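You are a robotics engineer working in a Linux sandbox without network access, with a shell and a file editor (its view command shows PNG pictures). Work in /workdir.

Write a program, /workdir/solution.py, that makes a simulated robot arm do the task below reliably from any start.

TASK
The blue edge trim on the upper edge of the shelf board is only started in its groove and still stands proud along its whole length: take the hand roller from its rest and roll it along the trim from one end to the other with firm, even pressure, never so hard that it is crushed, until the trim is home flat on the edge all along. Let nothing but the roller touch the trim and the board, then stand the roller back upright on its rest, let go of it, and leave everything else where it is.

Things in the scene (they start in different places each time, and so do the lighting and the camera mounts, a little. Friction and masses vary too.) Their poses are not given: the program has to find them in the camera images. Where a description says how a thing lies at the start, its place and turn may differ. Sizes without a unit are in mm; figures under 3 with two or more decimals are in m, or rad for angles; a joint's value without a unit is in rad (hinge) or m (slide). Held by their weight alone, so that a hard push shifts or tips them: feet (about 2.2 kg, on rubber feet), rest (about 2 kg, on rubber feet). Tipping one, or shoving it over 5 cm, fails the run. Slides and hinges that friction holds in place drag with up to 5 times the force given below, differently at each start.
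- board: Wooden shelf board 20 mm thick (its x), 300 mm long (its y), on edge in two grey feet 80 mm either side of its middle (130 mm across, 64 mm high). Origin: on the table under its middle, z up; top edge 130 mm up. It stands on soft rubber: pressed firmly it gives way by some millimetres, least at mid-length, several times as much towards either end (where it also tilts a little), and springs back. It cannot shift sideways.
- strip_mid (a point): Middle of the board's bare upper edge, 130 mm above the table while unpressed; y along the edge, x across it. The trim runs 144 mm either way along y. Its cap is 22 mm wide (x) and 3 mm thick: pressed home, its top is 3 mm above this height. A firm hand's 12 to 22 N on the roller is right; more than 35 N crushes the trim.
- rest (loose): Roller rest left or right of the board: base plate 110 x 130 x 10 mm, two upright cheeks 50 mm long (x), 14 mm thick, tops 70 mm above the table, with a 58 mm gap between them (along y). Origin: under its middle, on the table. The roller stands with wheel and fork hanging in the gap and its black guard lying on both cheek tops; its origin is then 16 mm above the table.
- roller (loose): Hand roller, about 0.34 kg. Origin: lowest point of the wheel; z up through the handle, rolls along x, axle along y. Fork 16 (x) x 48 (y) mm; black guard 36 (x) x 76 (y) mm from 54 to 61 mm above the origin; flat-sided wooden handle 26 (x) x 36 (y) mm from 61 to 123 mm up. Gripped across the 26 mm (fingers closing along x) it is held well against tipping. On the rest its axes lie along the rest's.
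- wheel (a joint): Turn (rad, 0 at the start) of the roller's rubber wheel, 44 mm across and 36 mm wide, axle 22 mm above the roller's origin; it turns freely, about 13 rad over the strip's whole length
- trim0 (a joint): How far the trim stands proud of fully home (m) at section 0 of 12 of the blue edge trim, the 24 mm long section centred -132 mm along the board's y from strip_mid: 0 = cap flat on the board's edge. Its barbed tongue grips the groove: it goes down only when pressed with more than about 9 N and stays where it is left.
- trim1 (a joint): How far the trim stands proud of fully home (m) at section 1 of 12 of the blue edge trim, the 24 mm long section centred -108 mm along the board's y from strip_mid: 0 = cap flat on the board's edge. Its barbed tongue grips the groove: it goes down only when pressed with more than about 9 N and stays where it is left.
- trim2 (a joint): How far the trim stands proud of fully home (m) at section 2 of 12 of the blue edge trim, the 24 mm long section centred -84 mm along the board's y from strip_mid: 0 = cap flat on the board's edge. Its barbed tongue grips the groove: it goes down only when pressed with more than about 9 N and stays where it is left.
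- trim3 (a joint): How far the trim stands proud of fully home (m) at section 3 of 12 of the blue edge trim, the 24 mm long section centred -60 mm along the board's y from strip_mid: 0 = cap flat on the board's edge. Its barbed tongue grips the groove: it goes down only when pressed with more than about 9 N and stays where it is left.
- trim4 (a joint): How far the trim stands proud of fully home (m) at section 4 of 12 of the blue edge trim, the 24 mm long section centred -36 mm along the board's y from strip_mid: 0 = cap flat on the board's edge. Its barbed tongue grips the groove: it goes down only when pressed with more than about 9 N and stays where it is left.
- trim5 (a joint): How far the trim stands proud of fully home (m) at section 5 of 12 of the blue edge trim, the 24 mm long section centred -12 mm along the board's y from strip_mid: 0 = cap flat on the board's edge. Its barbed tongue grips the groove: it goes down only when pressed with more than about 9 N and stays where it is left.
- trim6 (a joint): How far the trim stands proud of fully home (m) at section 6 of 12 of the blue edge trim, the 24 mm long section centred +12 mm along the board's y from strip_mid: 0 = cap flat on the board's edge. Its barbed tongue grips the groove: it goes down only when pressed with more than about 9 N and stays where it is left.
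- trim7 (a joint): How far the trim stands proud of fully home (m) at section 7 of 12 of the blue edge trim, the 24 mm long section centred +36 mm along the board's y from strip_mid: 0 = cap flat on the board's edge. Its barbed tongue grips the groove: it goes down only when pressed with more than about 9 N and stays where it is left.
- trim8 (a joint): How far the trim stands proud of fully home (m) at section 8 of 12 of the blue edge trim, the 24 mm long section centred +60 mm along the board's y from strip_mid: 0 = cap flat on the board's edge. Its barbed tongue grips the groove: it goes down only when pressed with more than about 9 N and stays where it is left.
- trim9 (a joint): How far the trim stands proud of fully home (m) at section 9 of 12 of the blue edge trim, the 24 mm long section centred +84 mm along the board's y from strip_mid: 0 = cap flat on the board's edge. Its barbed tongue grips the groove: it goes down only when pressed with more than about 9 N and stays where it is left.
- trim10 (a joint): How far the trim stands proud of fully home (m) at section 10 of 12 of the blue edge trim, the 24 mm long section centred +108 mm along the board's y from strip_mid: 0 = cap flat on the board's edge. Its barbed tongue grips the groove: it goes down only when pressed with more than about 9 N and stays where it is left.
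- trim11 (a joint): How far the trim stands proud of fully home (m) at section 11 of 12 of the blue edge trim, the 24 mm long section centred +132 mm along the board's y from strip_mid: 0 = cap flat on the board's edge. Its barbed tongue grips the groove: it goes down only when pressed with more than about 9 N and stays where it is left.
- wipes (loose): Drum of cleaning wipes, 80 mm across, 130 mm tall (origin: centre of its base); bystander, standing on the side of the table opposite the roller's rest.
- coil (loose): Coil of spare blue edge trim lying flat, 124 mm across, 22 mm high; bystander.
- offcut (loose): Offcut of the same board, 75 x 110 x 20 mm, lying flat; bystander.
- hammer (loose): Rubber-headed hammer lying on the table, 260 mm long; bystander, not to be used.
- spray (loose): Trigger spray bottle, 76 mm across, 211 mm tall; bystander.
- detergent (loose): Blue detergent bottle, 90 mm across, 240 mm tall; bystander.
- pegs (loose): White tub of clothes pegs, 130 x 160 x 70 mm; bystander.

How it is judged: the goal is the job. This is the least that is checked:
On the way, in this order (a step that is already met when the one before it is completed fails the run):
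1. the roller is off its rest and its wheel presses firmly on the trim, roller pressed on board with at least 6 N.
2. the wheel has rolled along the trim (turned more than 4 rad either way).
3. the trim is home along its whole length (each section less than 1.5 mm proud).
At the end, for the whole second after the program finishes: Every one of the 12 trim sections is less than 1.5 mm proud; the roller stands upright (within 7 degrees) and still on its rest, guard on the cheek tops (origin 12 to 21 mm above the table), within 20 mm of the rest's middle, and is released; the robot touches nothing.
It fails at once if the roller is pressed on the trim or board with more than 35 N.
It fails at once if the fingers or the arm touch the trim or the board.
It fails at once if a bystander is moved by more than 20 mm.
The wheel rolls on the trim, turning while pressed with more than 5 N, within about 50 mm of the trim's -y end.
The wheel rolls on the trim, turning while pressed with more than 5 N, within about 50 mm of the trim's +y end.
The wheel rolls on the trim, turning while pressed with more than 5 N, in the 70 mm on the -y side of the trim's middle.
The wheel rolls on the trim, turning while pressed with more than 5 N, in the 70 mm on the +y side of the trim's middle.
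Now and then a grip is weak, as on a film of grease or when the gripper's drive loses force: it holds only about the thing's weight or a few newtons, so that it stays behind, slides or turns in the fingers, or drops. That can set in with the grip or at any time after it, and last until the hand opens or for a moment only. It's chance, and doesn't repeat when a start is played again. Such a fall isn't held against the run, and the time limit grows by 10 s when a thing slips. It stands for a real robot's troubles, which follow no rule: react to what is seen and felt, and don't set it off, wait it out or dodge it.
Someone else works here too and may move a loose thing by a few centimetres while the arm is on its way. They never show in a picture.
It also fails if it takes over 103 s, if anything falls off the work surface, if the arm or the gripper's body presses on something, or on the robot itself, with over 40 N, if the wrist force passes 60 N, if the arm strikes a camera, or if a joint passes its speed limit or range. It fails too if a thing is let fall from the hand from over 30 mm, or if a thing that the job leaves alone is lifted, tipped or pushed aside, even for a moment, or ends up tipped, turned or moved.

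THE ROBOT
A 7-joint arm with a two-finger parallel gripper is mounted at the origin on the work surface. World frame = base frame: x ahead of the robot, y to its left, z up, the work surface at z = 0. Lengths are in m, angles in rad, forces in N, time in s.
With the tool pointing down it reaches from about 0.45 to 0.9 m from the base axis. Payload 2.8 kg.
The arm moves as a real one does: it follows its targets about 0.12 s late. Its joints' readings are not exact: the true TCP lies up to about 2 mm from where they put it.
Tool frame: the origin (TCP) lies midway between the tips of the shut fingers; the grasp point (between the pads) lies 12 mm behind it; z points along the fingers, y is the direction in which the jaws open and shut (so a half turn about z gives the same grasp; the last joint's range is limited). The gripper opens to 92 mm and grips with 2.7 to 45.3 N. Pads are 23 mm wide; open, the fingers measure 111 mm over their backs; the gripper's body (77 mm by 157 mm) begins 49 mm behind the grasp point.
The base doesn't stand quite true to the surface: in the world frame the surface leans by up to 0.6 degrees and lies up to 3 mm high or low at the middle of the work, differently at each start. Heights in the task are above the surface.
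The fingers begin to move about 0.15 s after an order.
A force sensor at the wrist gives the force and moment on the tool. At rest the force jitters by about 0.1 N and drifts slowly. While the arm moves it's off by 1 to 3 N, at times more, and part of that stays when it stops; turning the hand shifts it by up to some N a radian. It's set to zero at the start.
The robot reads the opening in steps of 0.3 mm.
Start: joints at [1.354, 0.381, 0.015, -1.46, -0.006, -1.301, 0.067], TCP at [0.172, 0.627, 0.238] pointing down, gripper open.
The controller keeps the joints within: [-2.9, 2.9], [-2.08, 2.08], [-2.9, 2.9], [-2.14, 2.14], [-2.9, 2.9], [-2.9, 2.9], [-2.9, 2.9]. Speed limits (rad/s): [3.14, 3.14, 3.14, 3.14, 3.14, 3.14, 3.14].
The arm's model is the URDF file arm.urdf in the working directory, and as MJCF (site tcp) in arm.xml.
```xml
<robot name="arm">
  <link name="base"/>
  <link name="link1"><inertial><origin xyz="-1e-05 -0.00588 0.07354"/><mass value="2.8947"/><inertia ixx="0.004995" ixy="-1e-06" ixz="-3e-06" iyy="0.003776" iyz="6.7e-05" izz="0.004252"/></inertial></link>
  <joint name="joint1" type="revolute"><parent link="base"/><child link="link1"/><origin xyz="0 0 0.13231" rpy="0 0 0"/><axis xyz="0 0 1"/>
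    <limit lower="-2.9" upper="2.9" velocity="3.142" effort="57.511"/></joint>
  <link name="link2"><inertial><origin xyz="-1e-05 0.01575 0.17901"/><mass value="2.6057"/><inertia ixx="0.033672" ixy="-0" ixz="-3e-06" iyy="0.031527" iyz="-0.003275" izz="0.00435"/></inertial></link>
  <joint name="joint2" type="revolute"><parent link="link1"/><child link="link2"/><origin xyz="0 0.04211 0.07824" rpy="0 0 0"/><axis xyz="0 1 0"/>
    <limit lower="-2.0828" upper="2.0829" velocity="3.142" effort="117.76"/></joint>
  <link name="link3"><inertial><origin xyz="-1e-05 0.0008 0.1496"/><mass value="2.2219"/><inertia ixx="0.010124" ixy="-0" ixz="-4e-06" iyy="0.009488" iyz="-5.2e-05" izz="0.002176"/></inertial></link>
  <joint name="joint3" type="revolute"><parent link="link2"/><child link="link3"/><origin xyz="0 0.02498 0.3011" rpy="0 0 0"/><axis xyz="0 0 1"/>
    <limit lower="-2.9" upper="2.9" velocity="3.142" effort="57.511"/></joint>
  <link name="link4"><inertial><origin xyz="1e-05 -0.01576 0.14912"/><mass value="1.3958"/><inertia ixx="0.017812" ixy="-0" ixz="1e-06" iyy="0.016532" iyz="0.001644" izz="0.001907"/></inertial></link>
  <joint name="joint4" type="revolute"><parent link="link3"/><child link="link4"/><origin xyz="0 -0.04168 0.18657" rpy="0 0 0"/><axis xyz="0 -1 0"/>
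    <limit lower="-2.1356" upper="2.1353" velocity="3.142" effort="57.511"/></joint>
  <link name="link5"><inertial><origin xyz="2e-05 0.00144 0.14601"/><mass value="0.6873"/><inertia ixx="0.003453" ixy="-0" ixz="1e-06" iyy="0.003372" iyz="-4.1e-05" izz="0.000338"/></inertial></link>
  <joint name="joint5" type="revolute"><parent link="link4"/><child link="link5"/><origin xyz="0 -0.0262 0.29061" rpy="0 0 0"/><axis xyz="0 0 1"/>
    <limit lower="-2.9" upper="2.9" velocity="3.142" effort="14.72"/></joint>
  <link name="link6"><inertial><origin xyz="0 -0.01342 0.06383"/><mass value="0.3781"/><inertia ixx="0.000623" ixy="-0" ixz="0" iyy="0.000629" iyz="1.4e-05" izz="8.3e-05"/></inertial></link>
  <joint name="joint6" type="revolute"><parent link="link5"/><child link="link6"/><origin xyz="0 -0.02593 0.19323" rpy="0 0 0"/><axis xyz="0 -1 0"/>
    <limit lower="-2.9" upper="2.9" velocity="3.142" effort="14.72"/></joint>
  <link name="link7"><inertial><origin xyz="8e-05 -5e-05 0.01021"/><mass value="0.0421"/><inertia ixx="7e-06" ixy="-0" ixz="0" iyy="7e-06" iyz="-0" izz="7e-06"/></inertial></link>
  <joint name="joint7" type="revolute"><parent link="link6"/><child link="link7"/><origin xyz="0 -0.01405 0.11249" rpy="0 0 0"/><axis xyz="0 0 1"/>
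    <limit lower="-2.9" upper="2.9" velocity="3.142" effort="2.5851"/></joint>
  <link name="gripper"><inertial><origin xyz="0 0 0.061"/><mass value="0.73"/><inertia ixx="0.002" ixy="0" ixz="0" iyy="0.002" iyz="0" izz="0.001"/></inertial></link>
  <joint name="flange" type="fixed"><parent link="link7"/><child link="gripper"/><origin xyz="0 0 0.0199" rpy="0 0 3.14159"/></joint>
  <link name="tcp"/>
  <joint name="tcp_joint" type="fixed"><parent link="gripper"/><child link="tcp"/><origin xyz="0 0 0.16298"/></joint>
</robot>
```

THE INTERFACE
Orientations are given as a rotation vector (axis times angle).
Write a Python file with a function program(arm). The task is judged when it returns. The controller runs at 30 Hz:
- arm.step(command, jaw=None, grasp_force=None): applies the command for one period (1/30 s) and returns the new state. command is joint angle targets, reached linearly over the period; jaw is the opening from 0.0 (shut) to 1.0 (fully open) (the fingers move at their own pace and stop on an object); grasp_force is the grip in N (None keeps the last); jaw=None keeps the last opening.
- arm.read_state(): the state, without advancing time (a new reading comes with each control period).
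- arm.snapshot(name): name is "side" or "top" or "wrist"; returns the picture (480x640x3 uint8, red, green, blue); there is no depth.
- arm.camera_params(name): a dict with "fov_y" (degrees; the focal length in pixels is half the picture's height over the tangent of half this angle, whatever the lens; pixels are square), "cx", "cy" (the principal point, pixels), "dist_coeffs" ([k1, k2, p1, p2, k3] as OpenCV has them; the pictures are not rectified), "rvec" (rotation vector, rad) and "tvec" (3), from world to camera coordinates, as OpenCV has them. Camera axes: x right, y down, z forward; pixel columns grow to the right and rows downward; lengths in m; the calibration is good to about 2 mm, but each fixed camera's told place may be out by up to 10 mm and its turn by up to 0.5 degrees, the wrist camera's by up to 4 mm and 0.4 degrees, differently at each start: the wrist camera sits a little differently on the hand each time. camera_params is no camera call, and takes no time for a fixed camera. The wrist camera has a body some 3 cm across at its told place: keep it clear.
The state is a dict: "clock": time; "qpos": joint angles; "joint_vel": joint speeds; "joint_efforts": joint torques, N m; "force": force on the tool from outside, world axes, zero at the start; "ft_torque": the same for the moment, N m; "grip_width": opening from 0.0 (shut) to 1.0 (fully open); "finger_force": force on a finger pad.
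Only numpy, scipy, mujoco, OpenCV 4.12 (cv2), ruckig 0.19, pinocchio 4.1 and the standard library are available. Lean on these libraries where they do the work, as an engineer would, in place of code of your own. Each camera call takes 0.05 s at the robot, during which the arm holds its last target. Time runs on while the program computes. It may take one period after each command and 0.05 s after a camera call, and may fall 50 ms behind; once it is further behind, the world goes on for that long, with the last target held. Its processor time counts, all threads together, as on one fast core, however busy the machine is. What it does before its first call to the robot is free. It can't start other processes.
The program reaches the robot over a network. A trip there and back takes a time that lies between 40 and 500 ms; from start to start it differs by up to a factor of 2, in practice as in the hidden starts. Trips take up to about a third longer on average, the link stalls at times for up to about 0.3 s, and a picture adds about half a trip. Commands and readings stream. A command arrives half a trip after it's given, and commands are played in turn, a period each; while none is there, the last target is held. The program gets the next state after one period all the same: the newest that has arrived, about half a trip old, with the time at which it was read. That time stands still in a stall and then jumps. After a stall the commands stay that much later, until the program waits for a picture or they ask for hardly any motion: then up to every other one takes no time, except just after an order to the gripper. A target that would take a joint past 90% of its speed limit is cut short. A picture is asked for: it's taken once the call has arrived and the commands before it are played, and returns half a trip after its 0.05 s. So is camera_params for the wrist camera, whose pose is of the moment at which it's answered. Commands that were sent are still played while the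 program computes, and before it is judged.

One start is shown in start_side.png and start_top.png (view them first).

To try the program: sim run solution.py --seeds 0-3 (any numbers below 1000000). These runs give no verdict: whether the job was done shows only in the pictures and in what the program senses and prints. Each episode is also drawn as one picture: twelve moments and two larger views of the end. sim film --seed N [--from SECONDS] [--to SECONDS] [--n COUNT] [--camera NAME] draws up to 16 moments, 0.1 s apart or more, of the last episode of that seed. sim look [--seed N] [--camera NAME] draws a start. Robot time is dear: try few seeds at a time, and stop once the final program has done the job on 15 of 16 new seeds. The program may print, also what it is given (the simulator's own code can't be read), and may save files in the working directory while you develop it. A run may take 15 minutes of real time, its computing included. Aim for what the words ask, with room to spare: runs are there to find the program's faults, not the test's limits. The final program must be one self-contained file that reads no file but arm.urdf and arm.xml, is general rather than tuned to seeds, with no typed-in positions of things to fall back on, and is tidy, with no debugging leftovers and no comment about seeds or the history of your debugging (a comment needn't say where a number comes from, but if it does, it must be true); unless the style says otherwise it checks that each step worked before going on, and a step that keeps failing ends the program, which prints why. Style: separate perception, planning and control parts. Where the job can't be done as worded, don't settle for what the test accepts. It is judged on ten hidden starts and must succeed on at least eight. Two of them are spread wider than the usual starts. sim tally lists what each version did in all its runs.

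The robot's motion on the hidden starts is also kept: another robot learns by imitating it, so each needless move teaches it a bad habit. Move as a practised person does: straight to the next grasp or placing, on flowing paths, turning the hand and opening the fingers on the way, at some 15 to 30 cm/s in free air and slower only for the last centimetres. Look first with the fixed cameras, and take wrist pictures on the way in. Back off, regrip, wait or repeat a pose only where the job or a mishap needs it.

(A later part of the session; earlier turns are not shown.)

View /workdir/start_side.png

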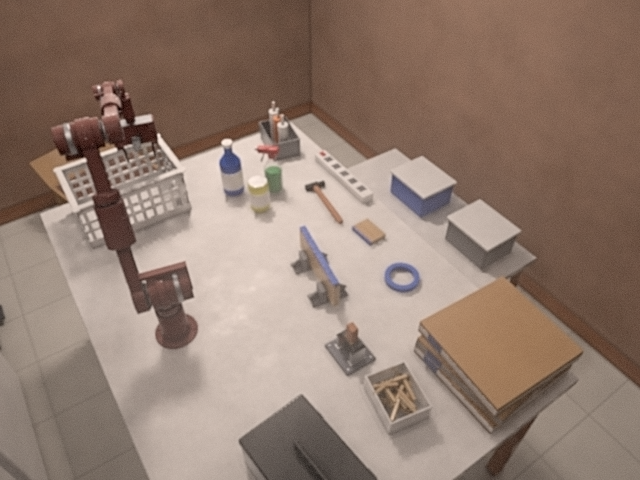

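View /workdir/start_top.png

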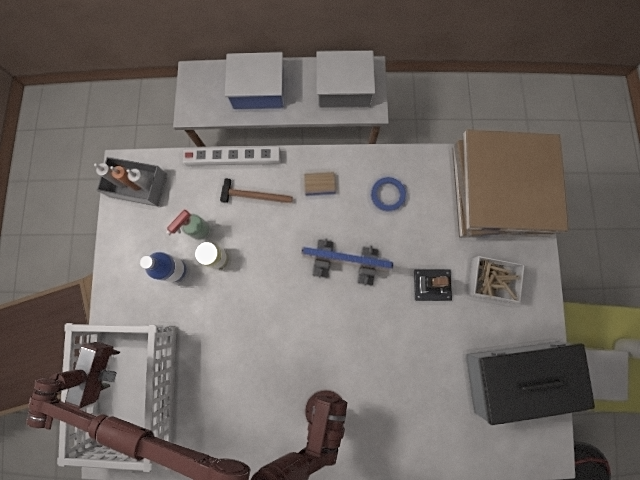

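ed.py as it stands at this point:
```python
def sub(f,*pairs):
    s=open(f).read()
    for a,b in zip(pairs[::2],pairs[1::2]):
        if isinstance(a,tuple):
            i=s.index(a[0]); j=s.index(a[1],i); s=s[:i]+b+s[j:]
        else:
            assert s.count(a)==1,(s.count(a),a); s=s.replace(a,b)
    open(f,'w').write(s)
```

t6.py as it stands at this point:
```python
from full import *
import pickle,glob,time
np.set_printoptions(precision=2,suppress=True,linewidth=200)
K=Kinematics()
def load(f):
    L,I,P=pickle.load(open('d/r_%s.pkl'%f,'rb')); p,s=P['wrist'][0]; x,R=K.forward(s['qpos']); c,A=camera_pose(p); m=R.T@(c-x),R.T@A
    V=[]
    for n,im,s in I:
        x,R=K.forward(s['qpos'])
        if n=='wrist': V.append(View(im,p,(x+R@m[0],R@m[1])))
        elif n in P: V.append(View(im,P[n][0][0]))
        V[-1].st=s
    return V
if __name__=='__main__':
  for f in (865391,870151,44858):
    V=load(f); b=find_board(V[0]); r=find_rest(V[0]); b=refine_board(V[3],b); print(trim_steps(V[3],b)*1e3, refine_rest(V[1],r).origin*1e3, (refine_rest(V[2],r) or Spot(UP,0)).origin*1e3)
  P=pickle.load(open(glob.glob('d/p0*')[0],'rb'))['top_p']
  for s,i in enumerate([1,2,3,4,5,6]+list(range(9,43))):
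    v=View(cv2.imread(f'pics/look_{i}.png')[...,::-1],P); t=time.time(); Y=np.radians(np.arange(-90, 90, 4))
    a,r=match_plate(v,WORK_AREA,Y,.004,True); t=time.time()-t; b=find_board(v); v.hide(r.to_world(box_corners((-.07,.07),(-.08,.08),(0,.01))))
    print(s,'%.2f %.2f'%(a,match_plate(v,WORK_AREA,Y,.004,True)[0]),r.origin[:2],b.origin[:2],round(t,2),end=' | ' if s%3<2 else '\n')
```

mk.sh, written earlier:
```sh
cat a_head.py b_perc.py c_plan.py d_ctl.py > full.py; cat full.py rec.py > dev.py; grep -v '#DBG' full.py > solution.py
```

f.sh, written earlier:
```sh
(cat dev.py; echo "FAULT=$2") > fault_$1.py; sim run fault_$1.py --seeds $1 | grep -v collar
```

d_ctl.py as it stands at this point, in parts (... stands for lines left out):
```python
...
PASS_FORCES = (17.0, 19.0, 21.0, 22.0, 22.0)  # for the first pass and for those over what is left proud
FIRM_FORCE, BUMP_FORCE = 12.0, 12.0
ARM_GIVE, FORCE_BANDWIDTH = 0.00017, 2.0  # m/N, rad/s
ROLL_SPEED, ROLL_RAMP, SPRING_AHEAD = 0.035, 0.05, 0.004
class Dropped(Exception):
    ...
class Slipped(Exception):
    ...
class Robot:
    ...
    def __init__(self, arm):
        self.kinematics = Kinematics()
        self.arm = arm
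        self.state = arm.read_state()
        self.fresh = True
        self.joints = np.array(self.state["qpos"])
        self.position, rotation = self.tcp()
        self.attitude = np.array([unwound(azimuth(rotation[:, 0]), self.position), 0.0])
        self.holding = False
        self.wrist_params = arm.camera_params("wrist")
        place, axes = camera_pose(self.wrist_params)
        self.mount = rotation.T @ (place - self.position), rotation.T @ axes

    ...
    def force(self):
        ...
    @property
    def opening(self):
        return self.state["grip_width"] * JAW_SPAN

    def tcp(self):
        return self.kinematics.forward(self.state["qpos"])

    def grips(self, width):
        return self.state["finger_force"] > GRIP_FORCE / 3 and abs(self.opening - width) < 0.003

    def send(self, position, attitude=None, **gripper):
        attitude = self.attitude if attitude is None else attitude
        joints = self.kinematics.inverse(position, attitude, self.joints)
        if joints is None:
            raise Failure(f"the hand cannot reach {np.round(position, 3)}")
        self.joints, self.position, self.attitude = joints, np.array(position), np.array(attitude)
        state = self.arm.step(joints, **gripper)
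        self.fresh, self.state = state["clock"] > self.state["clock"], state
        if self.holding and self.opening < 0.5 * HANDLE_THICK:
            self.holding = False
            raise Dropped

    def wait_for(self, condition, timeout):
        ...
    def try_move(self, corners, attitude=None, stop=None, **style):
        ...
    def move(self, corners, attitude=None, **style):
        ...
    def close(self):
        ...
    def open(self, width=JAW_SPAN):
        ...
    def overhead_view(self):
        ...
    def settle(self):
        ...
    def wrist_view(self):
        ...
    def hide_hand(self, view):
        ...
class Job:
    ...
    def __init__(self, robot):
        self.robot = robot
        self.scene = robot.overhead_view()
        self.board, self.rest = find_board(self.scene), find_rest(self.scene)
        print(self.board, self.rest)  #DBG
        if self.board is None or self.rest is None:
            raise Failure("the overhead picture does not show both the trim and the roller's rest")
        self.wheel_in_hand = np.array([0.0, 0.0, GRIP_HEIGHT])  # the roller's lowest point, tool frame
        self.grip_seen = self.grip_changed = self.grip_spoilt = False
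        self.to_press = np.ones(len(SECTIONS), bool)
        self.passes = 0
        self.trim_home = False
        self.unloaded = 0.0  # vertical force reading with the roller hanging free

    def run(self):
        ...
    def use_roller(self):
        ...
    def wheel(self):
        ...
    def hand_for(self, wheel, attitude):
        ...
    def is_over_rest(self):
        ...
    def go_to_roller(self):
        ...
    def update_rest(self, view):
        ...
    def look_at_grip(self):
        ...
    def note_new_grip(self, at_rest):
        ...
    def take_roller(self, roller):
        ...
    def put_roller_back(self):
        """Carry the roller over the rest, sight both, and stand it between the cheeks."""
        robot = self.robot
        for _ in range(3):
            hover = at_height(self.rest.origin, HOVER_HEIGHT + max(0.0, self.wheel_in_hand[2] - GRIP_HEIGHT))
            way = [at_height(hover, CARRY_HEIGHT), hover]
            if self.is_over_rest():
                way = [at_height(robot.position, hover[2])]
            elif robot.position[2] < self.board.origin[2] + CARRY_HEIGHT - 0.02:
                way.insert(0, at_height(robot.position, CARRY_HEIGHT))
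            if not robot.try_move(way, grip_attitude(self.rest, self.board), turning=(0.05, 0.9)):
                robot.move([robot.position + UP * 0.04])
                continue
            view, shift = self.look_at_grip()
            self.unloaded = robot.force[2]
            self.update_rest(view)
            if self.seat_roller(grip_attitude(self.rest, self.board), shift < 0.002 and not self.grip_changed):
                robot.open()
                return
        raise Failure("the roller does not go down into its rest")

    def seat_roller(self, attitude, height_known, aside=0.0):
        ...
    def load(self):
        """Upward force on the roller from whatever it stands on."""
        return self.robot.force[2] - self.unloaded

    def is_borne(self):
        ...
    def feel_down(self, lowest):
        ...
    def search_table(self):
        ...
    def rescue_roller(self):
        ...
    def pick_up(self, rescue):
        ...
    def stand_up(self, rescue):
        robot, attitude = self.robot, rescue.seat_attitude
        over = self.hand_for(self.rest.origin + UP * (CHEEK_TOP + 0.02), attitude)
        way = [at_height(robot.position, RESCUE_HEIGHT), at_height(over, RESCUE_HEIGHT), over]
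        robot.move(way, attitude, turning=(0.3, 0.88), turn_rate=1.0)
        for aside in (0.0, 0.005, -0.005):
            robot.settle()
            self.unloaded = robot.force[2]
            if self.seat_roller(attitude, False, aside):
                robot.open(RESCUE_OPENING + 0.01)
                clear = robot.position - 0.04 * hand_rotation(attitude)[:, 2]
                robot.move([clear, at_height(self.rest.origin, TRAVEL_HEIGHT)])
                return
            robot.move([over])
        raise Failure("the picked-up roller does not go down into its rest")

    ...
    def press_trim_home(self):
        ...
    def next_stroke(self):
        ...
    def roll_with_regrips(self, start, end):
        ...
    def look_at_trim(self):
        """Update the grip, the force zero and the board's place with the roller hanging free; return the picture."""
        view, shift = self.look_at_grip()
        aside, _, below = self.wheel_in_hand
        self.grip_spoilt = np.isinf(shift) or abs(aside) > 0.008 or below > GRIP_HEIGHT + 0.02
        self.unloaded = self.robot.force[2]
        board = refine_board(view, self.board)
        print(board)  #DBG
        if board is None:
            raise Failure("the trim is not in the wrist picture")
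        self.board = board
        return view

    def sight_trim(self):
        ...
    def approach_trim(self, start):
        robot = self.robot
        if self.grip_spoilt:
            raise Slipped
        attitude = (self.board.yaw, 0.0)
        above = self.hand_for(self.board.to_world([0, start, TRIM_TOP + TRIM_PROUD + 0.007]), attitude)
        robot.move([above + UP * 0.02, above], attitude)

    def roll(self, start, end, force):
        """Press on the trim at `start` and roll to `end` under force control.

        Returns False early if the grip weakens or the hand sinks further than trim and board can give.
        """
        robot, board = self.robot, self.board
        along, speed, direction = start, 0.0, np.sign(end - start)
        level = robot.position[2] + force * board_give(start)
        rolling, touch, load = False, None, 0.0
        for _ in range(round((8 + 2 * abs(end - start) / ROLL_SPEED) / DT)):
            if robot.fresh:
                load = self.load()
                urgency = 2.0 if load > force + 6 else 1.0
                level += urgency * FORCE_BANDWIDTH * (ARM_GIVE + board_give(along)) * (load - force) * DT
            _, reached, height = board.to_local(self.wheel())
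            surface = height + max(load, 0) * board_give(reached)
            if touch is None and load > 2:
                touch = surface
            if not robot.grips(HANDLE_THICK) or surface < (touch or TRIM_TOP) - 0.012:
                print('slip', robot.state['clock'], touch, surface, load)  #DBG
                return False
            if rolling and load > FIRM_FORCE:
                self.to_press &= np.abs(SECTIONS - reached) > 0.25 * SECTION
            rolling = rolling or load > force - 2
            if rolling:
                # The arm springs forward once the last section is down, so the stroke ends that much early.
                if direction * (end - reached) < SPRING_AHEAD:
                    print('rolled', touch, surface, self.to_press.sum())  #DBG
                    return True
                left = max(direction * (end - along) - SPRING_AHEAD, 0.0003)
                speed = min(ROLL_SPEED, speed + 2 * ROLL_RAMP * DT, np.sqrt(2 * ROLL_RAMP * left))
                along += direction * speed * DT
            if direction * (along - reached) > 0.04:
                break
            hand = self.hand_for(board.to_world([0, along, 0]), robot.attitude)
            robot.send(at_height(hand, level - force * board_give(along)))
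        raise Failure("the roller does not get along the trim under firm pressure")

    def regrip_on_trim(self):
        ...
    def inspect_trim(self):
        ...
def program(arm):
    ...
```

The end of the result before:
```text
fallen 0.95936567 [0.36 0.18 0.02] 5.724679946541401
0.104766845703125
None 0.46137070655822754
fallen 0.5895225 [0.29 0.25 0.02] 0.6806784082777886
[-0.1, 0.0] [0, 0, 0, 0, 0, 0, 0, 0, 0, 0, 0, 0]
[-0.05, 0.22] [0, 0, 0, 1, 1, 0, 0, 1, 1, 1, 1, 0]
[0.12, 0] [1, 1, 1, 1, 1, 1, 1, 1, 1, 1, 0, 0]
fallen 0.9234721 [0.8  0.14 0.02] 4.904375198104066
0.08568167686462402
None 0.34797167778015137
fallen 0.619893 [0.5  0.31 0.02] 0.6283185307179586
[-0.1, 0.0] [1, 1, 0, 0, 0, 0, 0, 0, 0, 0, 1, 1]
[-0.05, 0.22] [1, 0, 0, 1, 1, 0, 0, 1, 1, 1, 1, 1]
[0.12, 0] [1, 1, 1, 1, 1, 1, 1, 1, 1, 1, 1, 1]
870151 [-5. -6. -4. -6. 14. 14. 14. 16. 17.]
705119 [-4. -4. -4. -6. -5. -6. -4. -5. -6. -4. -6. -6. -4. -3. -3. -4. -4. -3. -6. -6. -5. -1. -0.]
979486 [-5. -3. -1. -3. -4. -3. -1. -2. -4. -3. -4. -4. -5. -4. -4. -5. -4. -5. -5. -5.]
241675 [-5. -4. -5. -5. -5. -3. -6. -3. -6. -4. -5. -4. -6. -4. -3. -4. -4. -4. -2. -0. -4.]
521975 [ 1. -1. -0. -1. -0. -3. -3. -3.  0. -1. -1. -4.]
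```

```bash
cd /workdir; python3 - <<'E'
from ed import sub
sub('d_ctl.py',"        self.unloaded = 0.0  # vertical force reading with the roller hanging free\n","",
"            self.unloaded = robot.force[2]\n            self.update","            robot.tare()\n            self.update",
"            self.unloaded = robot.force[2]\n            if","            robot.tare()\n            if",
"        self.unloaded = self.robot.force[2]\n","        self.robot.tare()\n",
"return self.robot.force[2] - self.unloaded","return self.robot.contact()[0][2]",
"        self.holding = False\n        self.wrist","        self.holding = False\n        self.zero = np.zeros((2, 3))\n        self.wrist",
"    def grips(",'''    def tare(self):
        self.zero = np.array([self.state["force"], self.state["ft_torque"]])

    def contact(self):
        """Force and moment on the tool since the last tare."""
        return np.array([self.state["force"], self.state["ft_torque"]]) - self.zero

    def grips(''',
"    def roll(self",'''    def is_off_line(self):
        """Whether a proud section drags on the wheel far from its middle, twisting the hand."""
        force, moment = self.robot.contact()
        drag = abs(force @ self.board.y)
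        return drag > 6 and abs(moment[2]) > 0.013 * drag

    def roll(self''',
"if the grip weakens or the hand sinks further than trim and board can give.","if the grip weakens, the wheel is off the trim's line, or the hand sinks\n        further than trim and board can give.",
"rolling, touch, load = False, None, 0.0","rolling, touch, load, off_line = False, None, 0.0, 0",
"                load = self.load()\n","                load = self.load()\n                off_line += self.is_off_line()\n",
"if not robot.grips(HANDLE_THICK) or surface <","if not robot.grips(HANDLE_THICK) or off_line > 6 or surface <")
E
sh mk.sh; sim run dev.py --seeds 100-107 | grep -v -e collar -e 'Spot(' -e drawn; sh f.sh 12 "('grease',3.0)" | grep -v 'Spot('
```

```text
seed 100: ran (31.1 s, 0.24 s of it while the program computed)
  peaks (forces smoothed over 0.04 s; joint_speed as a share of its limit): {'wrist_N': 19.55, 'joint_speed': 0.35}
  printed:
    10.7167 in hand [-0.0007 -0.0013  0.072 ] [ 0.0003 -0.0014  0.0693] [-0.0007 -0.0013  0.072 ]
    rolled 0.1373811470460463 0.1318239965727585 0
    23.95 in hand [-0.0007 -0.0013  0.072 ] [ 0.0003 -0.0014  0.0693] [-0.0007 -0.0013  0.072 ]
    steps [ 0.4 -0.   0.3  nan  nan  nan  nan  nan  nan  0.  -0.   0.2]
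    26.4417 in hand [-0.0007 -0.0011  0.072 ] [-0.0002 -0.0012  0.0706] [-0.0007 -0.0011  0.072 ]
    seat err 0.0001803527555630513 [-1.10159738  2.05065991 -1.05677859]
    The trim is home and the roller is back on its rest.
    LOG d/r_803042.pkl
seed 101: ran (28.27 s, 0.31 s of it while the program computed)
  peaks (forces smoothed over 0.04 s; joint_speed as a share of its limit): {'wrist_N': 22.17, 'joint_speed': 0.38}
  printed:
    8.5333 in hand [-0.0015 -0.0004  0.072 ] [ 0.0001 -0.0006  0.068 ] [-0.0015 -0.0004  0.072 ]
    rolled 0.13951630428065967 0.13546049272761787 0
    21.1333 in hand [-0.0015 -0.0004  0.072 ] [-0.0004 -0.0005  0.0693] [-0.0015 -0.0004  0.072 ]
    steps [-0.   nan  nan  nan  nan  nan  nan -0.3  nan  0.   0.4  0.9]
    23.625 in hand [-0.0012 -0.0005  0.072 ] [ 0.0003 -0.0007  0.068 ] [-0.0012 -0.0005  0.072 ]
    seat err 0.00022551507070216192 [-0.77293279 -0.04664323 -1.29829452]
    The trim is home and the roller is back on its rest.
    LOG d/r_800981.pkl
seed 102: ran (35.17 s, 0.38 s of it while the program computed)
  peaks (forces smoothed over 0.04 s; joint_speed as a share of its limit): {'wrist_N': 23.5, 'joint_speed': 0.44}; upsets: ['feet was moved 26 mm at 9.8 s']
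  printed:
    8.7583 in hand [-0.0007 -0.0013  0.072 ] [ 0.0003 -0.0014  0.0693] [-0.0007 -0.0013  0.072 ]
    slip 13.0917 0.12733115495575278 0.12457032519975006 19.383879021373218
    13.85 in hand [-0.0015 -0.0005  0.072 ] [-0.0004 -0.0007  0.0693] [-0.0015 -0.0005  0.072 ]
    The wheel has lost the trim; looking again.
    15.5 in hand [-0.0008 -0.0013  0.072 ] [ 0.0003 -0.0014  0.0693] [-0.0008 -0.0013  0.072 ]
    steps [nan 0.  0.7 nan nan nan nan nan nan 3.7 3.6 0. ]
    rolled 0.13233885782408286 0.13036186098384914 0
    27.6917 in hand [-0.0008 -0.0013  0.072 ] [ 0.0003 -0.0014  0.0693] [-0.0008 -0.0013  0.072 ]
    steps [ 0.4  0.   0.3  nan  nan  nan  nan -0.5  nan  0.   0.4  0.7]
    30.3833 in hand [-0.0008 -0.0016  0.072 ] [ 0.0018 -0.002   0.0654] [-0.0008 -0.0016  0.072 ]
    seat err 0.0003431051116651457 [-0.10998035 -0.13857927 -1.92587137]
    The trim is home and the roller is back on its rest.
    LOG d/r_986102.pkl
seed 103: ran (39.98 s, 0.28 s of it while the program computed)
  peaks (forces smoothed over 0.04 s; joint_speed as a share of its limit): {'wrist_N': 18.97, 'joint_speed': 0.42}; upsets: ['feet was moved 18 mm at 11.0 s']
  printed:
    10.2333 in hand [0.0002 0.0006 0.072 ] [-0.0003  0.0007  0.0734] [0.0002 0.0006 0.072 ]
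    rolled 0.13933590233908955 0.13206351528970997 0
    22.3667 in hand [0.0002 0.0006 0.072 ] [-0.0008  0.0008  0.0748] [0.0002 0.0006 0.072 ]
    steps [ 5.4  0.4 -0.   nan  nan  nan  nan  nan  nan -0.   0.5  0.7]
    rolled 0.13375993279915946 0.13328680808946872 0
    32.9583 in hand [0.0002 0.0008 0.072 ] [-0.0003  0.0008  0.0734] [0.0002 0.0008 0.072 ]
    steps [0.3 0.  0.3 nan nan nan nan nan nan 0.  0.3 0.5]
    35.3833 in hand [-0.     0.001  0.072] [-0.     0.001  0.072] [-0.     0.001  0.072]
    seat err 0.00016208643413365142 [-1.14831195  0.74548641 -1.05627093]
    The trim is home and the roller is back on its rest.
    LOG d/r_721949.pkl
seed 104: ran (29.96 s, 0.32 s of it while the program computed)
  peaks (forces smoothed over 0.04 s; joint_speed as a share of its limit): {'wrist_N': 19.24, 'joint_speed': 0.35}
  printed:
    9.9333 in hand [-0.0015 -0.0018  0.072 ] [ 0.0006 -0.002   0.0667] [-0.0015 -0.0018  0.072 ]
    rolled 0.13832780539425643 0.13459238370161913 0
    22.9833 in hand [-0.0015 -0.0015  0.072 ] [ 0.0006 -0.0018  0.0667] [-0.0015 -0.0015  0.072 ]
    steps [ 0.1 -0.   0.2  nan  nan  nan  nan  nan  nan  0.   0.4  0.7]
    25.4583 in hand [-0.0013 -0.0015  0.072 ] [-0.0013 -0.0015  0.072 ] [-0.0013 -0.0015  0.072 ]
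    seat err 0.00016344971775912598 [-1.15302588  0.33477851 -1.6969227 ]
    The trim is home and the roller is back on its rest.
    LOG d/r_246493.pkl
seed 105: ran (27.22 s, 0.18 s of it while the program computed)
  peaks (forces smoothed over 0.04 s; joint_speed as a share of its limit): {'wrist_N': 18.3, 'joint_speed': 0.45}
  printed:
    7.2583 in hand [-0.0005  0.0025  0.072 ] [-0.0005  0.0025  0.072 ] [-0.0005  0.0025  0.072 ]
    rolled 0.13981934277900393 0.13643510989247387 0
    20.475 in hand [0.001  0.0024 0.072 ] [-0.0006  0.0027  0.0762] [0.001  0.0024 0.072 ]
    steps [0.  0.  0.5 nan nan nan nan nan nan 0.7 0.  0.4]
    23.1417 in hand [0.0007 0.0021 0.072 ] [0.0007 0.0021 0.072 ] [0.0007 0.0021 0.072 ]
    seat err 0.0034581440771976613 [-4.58760526 -3.23475732  8.20545821]
    The trim is home and the roller is back on its rest.
    LOG d/r_340497.pkl
seed 106: ran (32.03 s, 0.16 s of it while the program computed)
  peaks (forces smoothed over 0.04 s; joint_speed as a share of its limit): {'wrist_N': 18.41, 'joint_speed': 0.44}
  printed:
    10.6917 in hand [ 0.     -0.0005  0.072 ] [ 0.001  -0.0007  0.0693] [ 0.     -0.0005  0.072 ]
    rolled 0.13961826306162572 0.13574186939038776 0
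    24.7583 in hand [ 0.0003 -0.0006  0.072 ] [ 0.0008 -0.0007  0.0706] [ 0.0003 -0.0006  0.072 ]
    steps [0.3 0.  0.3 nan nan nan nan nan nan 0.  0.3 0.6]
    27.3417 in hand [ 0.     -0.0002  0.072 ] [ 0.0016 -0.0005  0.068 ] [ 0.     -0.0002  0.072 ]
    seat err 0.00018664193522488493 [ 0.04660749 -1.46026955  0.04307197]
    The trim is home and the roller is back on its rest.
    LOG d/r_520277.pkl
seed 107: ran (27.37 s, 0.34 s of it while the program computed)
  peaks (forces smoothed over 0.04 s; joint_speed as a share of its limit): {'wrist_N': 19.58, 'joint_speed': 0.4}
  printed:
    7.8083 in hand [-0.0027  0.0001  0.072 ] [-0.0022  0.      0.0706] [-0.0027  0.0001  0.072 ]
    rolled 0.14053067980007888 0.13701317958083087 0
    20.5833 in hand [-0.0015  0.0001  0.072 ] [-0.0015  0.0001  0.072 ] [-0.0015  0.0001  0.072 ]
    steps [ 0.3  0.   0.3  nan  nan  nan  nan -0.   nan  0.   0.3  0.7]
    23.2333 in hand [-0.0015 -0.0002  0.072 ] [-0.001  -0.0003  0.0706] [-0.0015 -0.0002  0.072 ]
    seat err 0.003066970196678287 [-0.49244051 -0.77332952  2.5069105 ]
    The trim is home and the roller is back on its rest.
    LOG d/r_814879.pkl
8 run
seed 12: ran (34.43 s, 0.13 s of it while the program computed)
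  peaks (forces smoothed over 0.04 s; joint_speed as a share of its limit): {'wrist_N': 18.18, 'joint_speed': 0.44}
  printed:
    8.0667 in hand [ 0.0005 -0.0011  0.072 ] [ 0.001  -0.0012  0.0706] [ 0.0005 -0.0011  0.072 ]
    FAULT ('grease', 3.0) 8.5
    slip 10.7333 0.14247757475440825 0.13032210565560526 9.817121609806684
    11.4667 in hand [-0.0057 -0.0002  0.072 ] [ 0.0001 -0.0011  0.0582] [ 0.0005 -0.0011  0.0573]
    The grip gave way; renewing it with the roller standing on the trim.
    rolled 0.13682592962025605 0.13396211965836374 0
    25.4083 in hand [-0.001  -0.0008  0.072 ] [ 0.0016 -0.0012  0.0654] [-0.001  -0.0008  0.072 ]
    steps [ 0.2  0.   0.3  nan  nan  nan  nan -0.1  nan  0.   0.2  0.7]
    27.8167 in hand [-0.001  -0.0011  0.072 ] [ 0.0006 -0.0014  0.068 ] [-0.001  -0.0011  0.072 ]
    seat err -0.000690069125006923 [-0.41357283  0.42569504 -1.56005374]
    The trim is home and the roller is back on its rest.
    LOG d/r_554163.pkl
seed 12 drawn, picture: /workdir/pics/film_27_12.png
1 run
```

```bash
cd /workdir; python3 show.py 986102 8 20; cp p.png p2.png; cp m.png m2.png; python3 show.py 340497 4 28
```

View /workdir/p.png

View /workdir/m.png

View /workdir/p2.png

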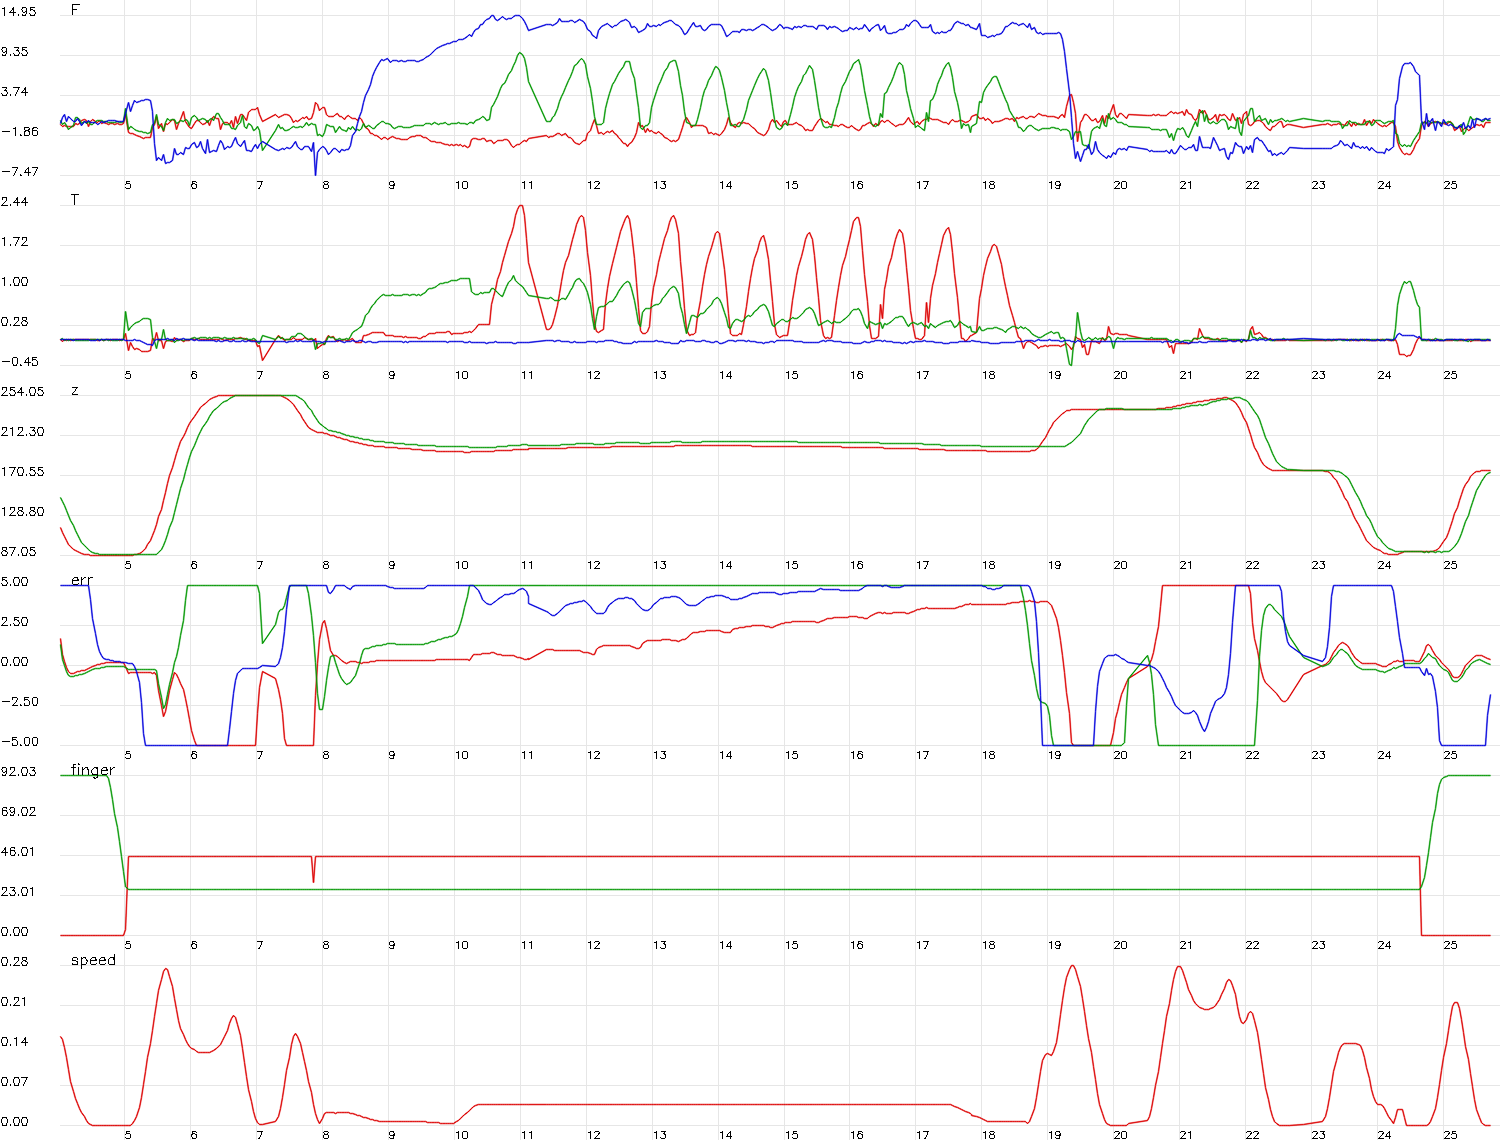

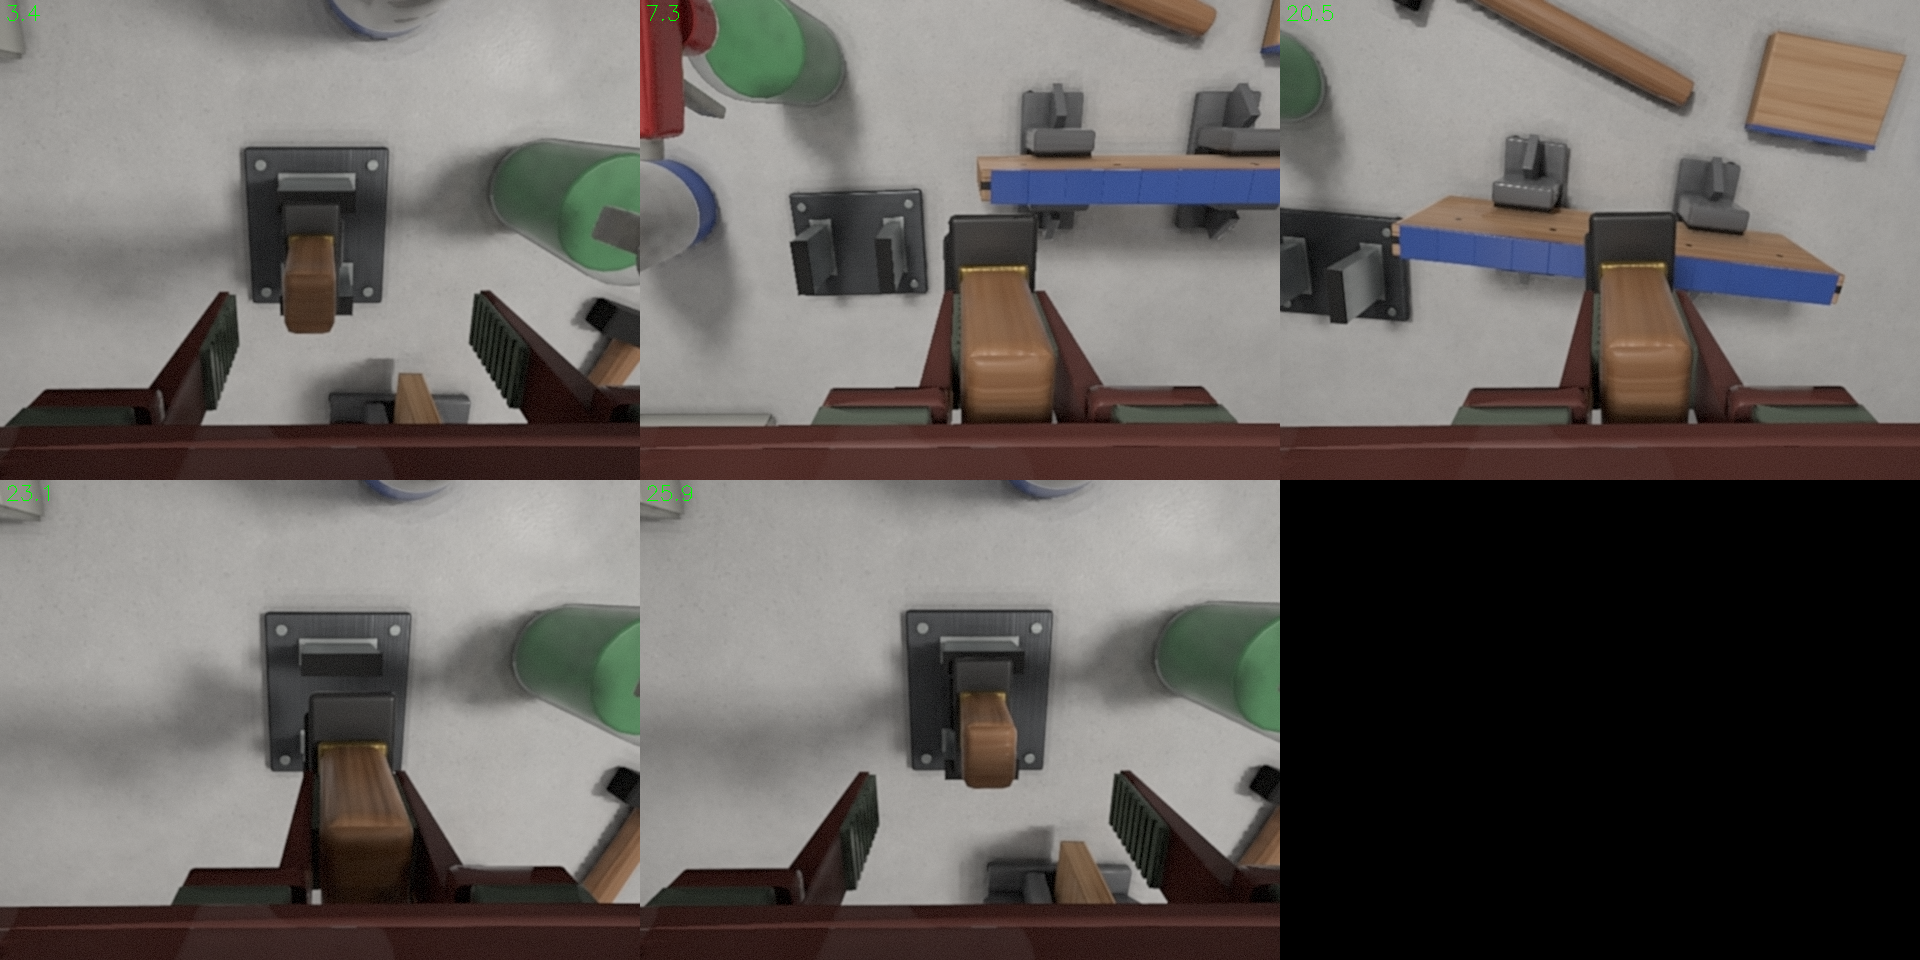

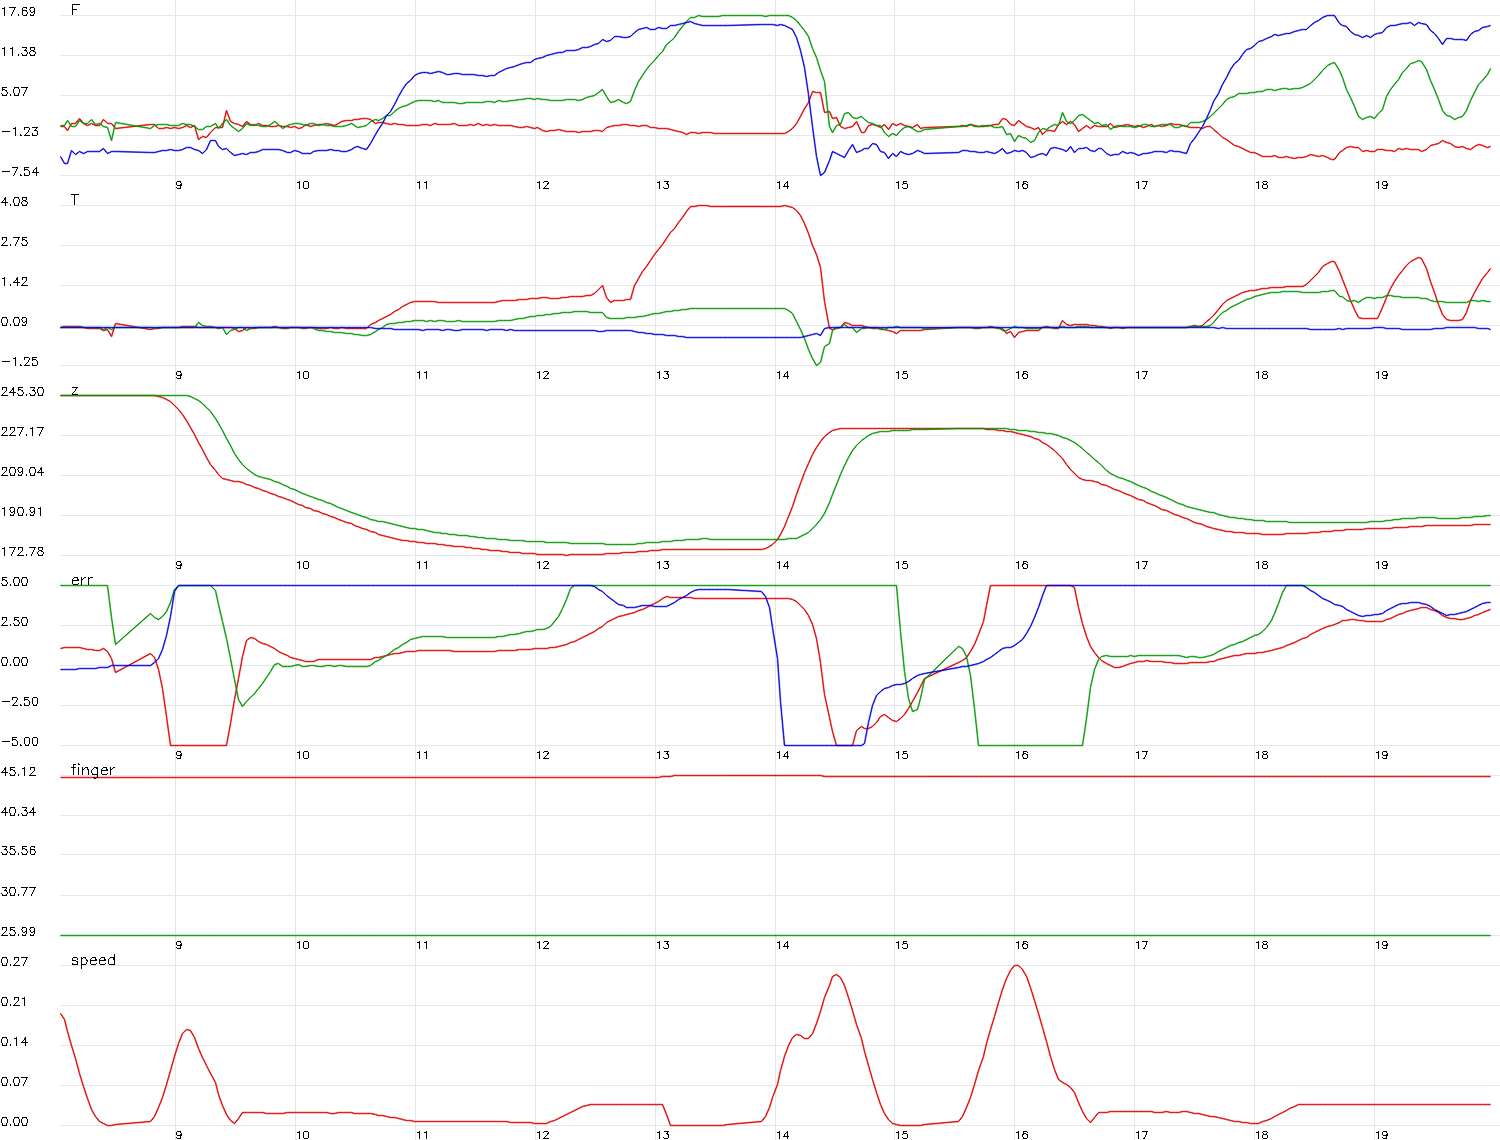

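```bash
cd /workdir; cat > scan.py <<'E'
from t6 import *
import os,sys
fs=sorted(glob.glob('d/r_*'),key=os.path.getmtime)[-int(sys.argv[1]):]
for f in fs:
    L,I,P=pickle.load(open(f,'rb')); g=lambda k:np.array([l[2][k] for l in L]); ff,w,t=g('finger_force'),g('grip_width')*92,g('clock')
    k=np.flatnonzero(ff>44); d=[i for i in range(k[0],k[-1]) if ff[i]<43][:7]
    F=np.array([(l[2]['force']-I[2][2]['force'])@K.forward(l[2]['qpos'])[1] for l in L]); pc=np.array([K.forward(l[0])[0] for l in L])
    v=np.linalg.norm(np.gradient(pc[:,:2],axis=0),axis=1)*30; m=(abs(v-.035)<.0005)&(F[:,2]<-3)
    print(f,'load %.1f..%.1f drag %.1f'%(-F[m,2].max(),-F[m,2].min(),abs(F[:,1]).max()) if m.any() else '',[(round(t[i]-t[k[0]],2).item(),round(ff[i])) for i in d])
E
python3 scan.py 40
```

```text
d/r_801001.pkl  []
d/r_545900.pkl  []
d/r_865391.pkl load 3.3..20.0 drag 10.3 []
d/r_44858.pkl load 14.5..22.8 drag 10.2 []
d/r_241675.pkl load 14.9..23.2 drag 11.7 []
d/r_870151.pkl load 15.1..21.7 drag 8.1 []
d/r_979486.pkl load 15.2..19.0 drag 9.4 [(0.87, 30), (0.9, 26)]
d/r_705119.pkl load 14.9..19.3 drag 11.0 [(0.38, 30), (0.41, 25), (0.44, 24), (0.47, 24)]
d/r_275003.pkl load 15.2..19.1 drag 11.0 []
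d/r_230733.pkl load 14.4..19.7 drag 10.7 []
d/r_951760.pkl load 14.0..19.0 drag 10.9 []
d/r_521975.pkl load 15.4..20.2 drag 9.3 []
d/r_452609.pkl load 3.3..21.5 drag 11.5 [(8.13, 3), (8.17, 3), (8.2, 3), (8.23, 3), (8.27, 3), (8.3, 3), (8.33, 3)]
d/r_266038.pkl  []
d/r_889592.pkl load 15.9..19.2 drag 9.9 []
d/r_800981.pkl load 14.0..22.3 drag 11.3 []
d/r_803042.pkl load 14.7..19.9 drag 10.9 []
d/r_986102.pkl load 14.7..21.4 drag 16.4 []
d/r_721949.pkl load 12.4..20.5 drag 10.9 []
d/r_246493.pkl load 5.0..20.4 drag 10.8 []
d/r_340497.pkl load 15.4..18.8 drag 11.1 [(2.81, 30)]
d/r_520277.pkl load 13.9..19.8 drag 10.9 []
d/r_814879.pkl load 14.0..20.8 drag 10.1 [(2.58, 32)]
d/r_554163.pkl load 15.6..19.6 drag 11.1 [(0.6, 34), (7.14, 3), (7.18, 3), (7.21, 3), (7.41, 0), (7.41, 0), (7.41, 0)]
```

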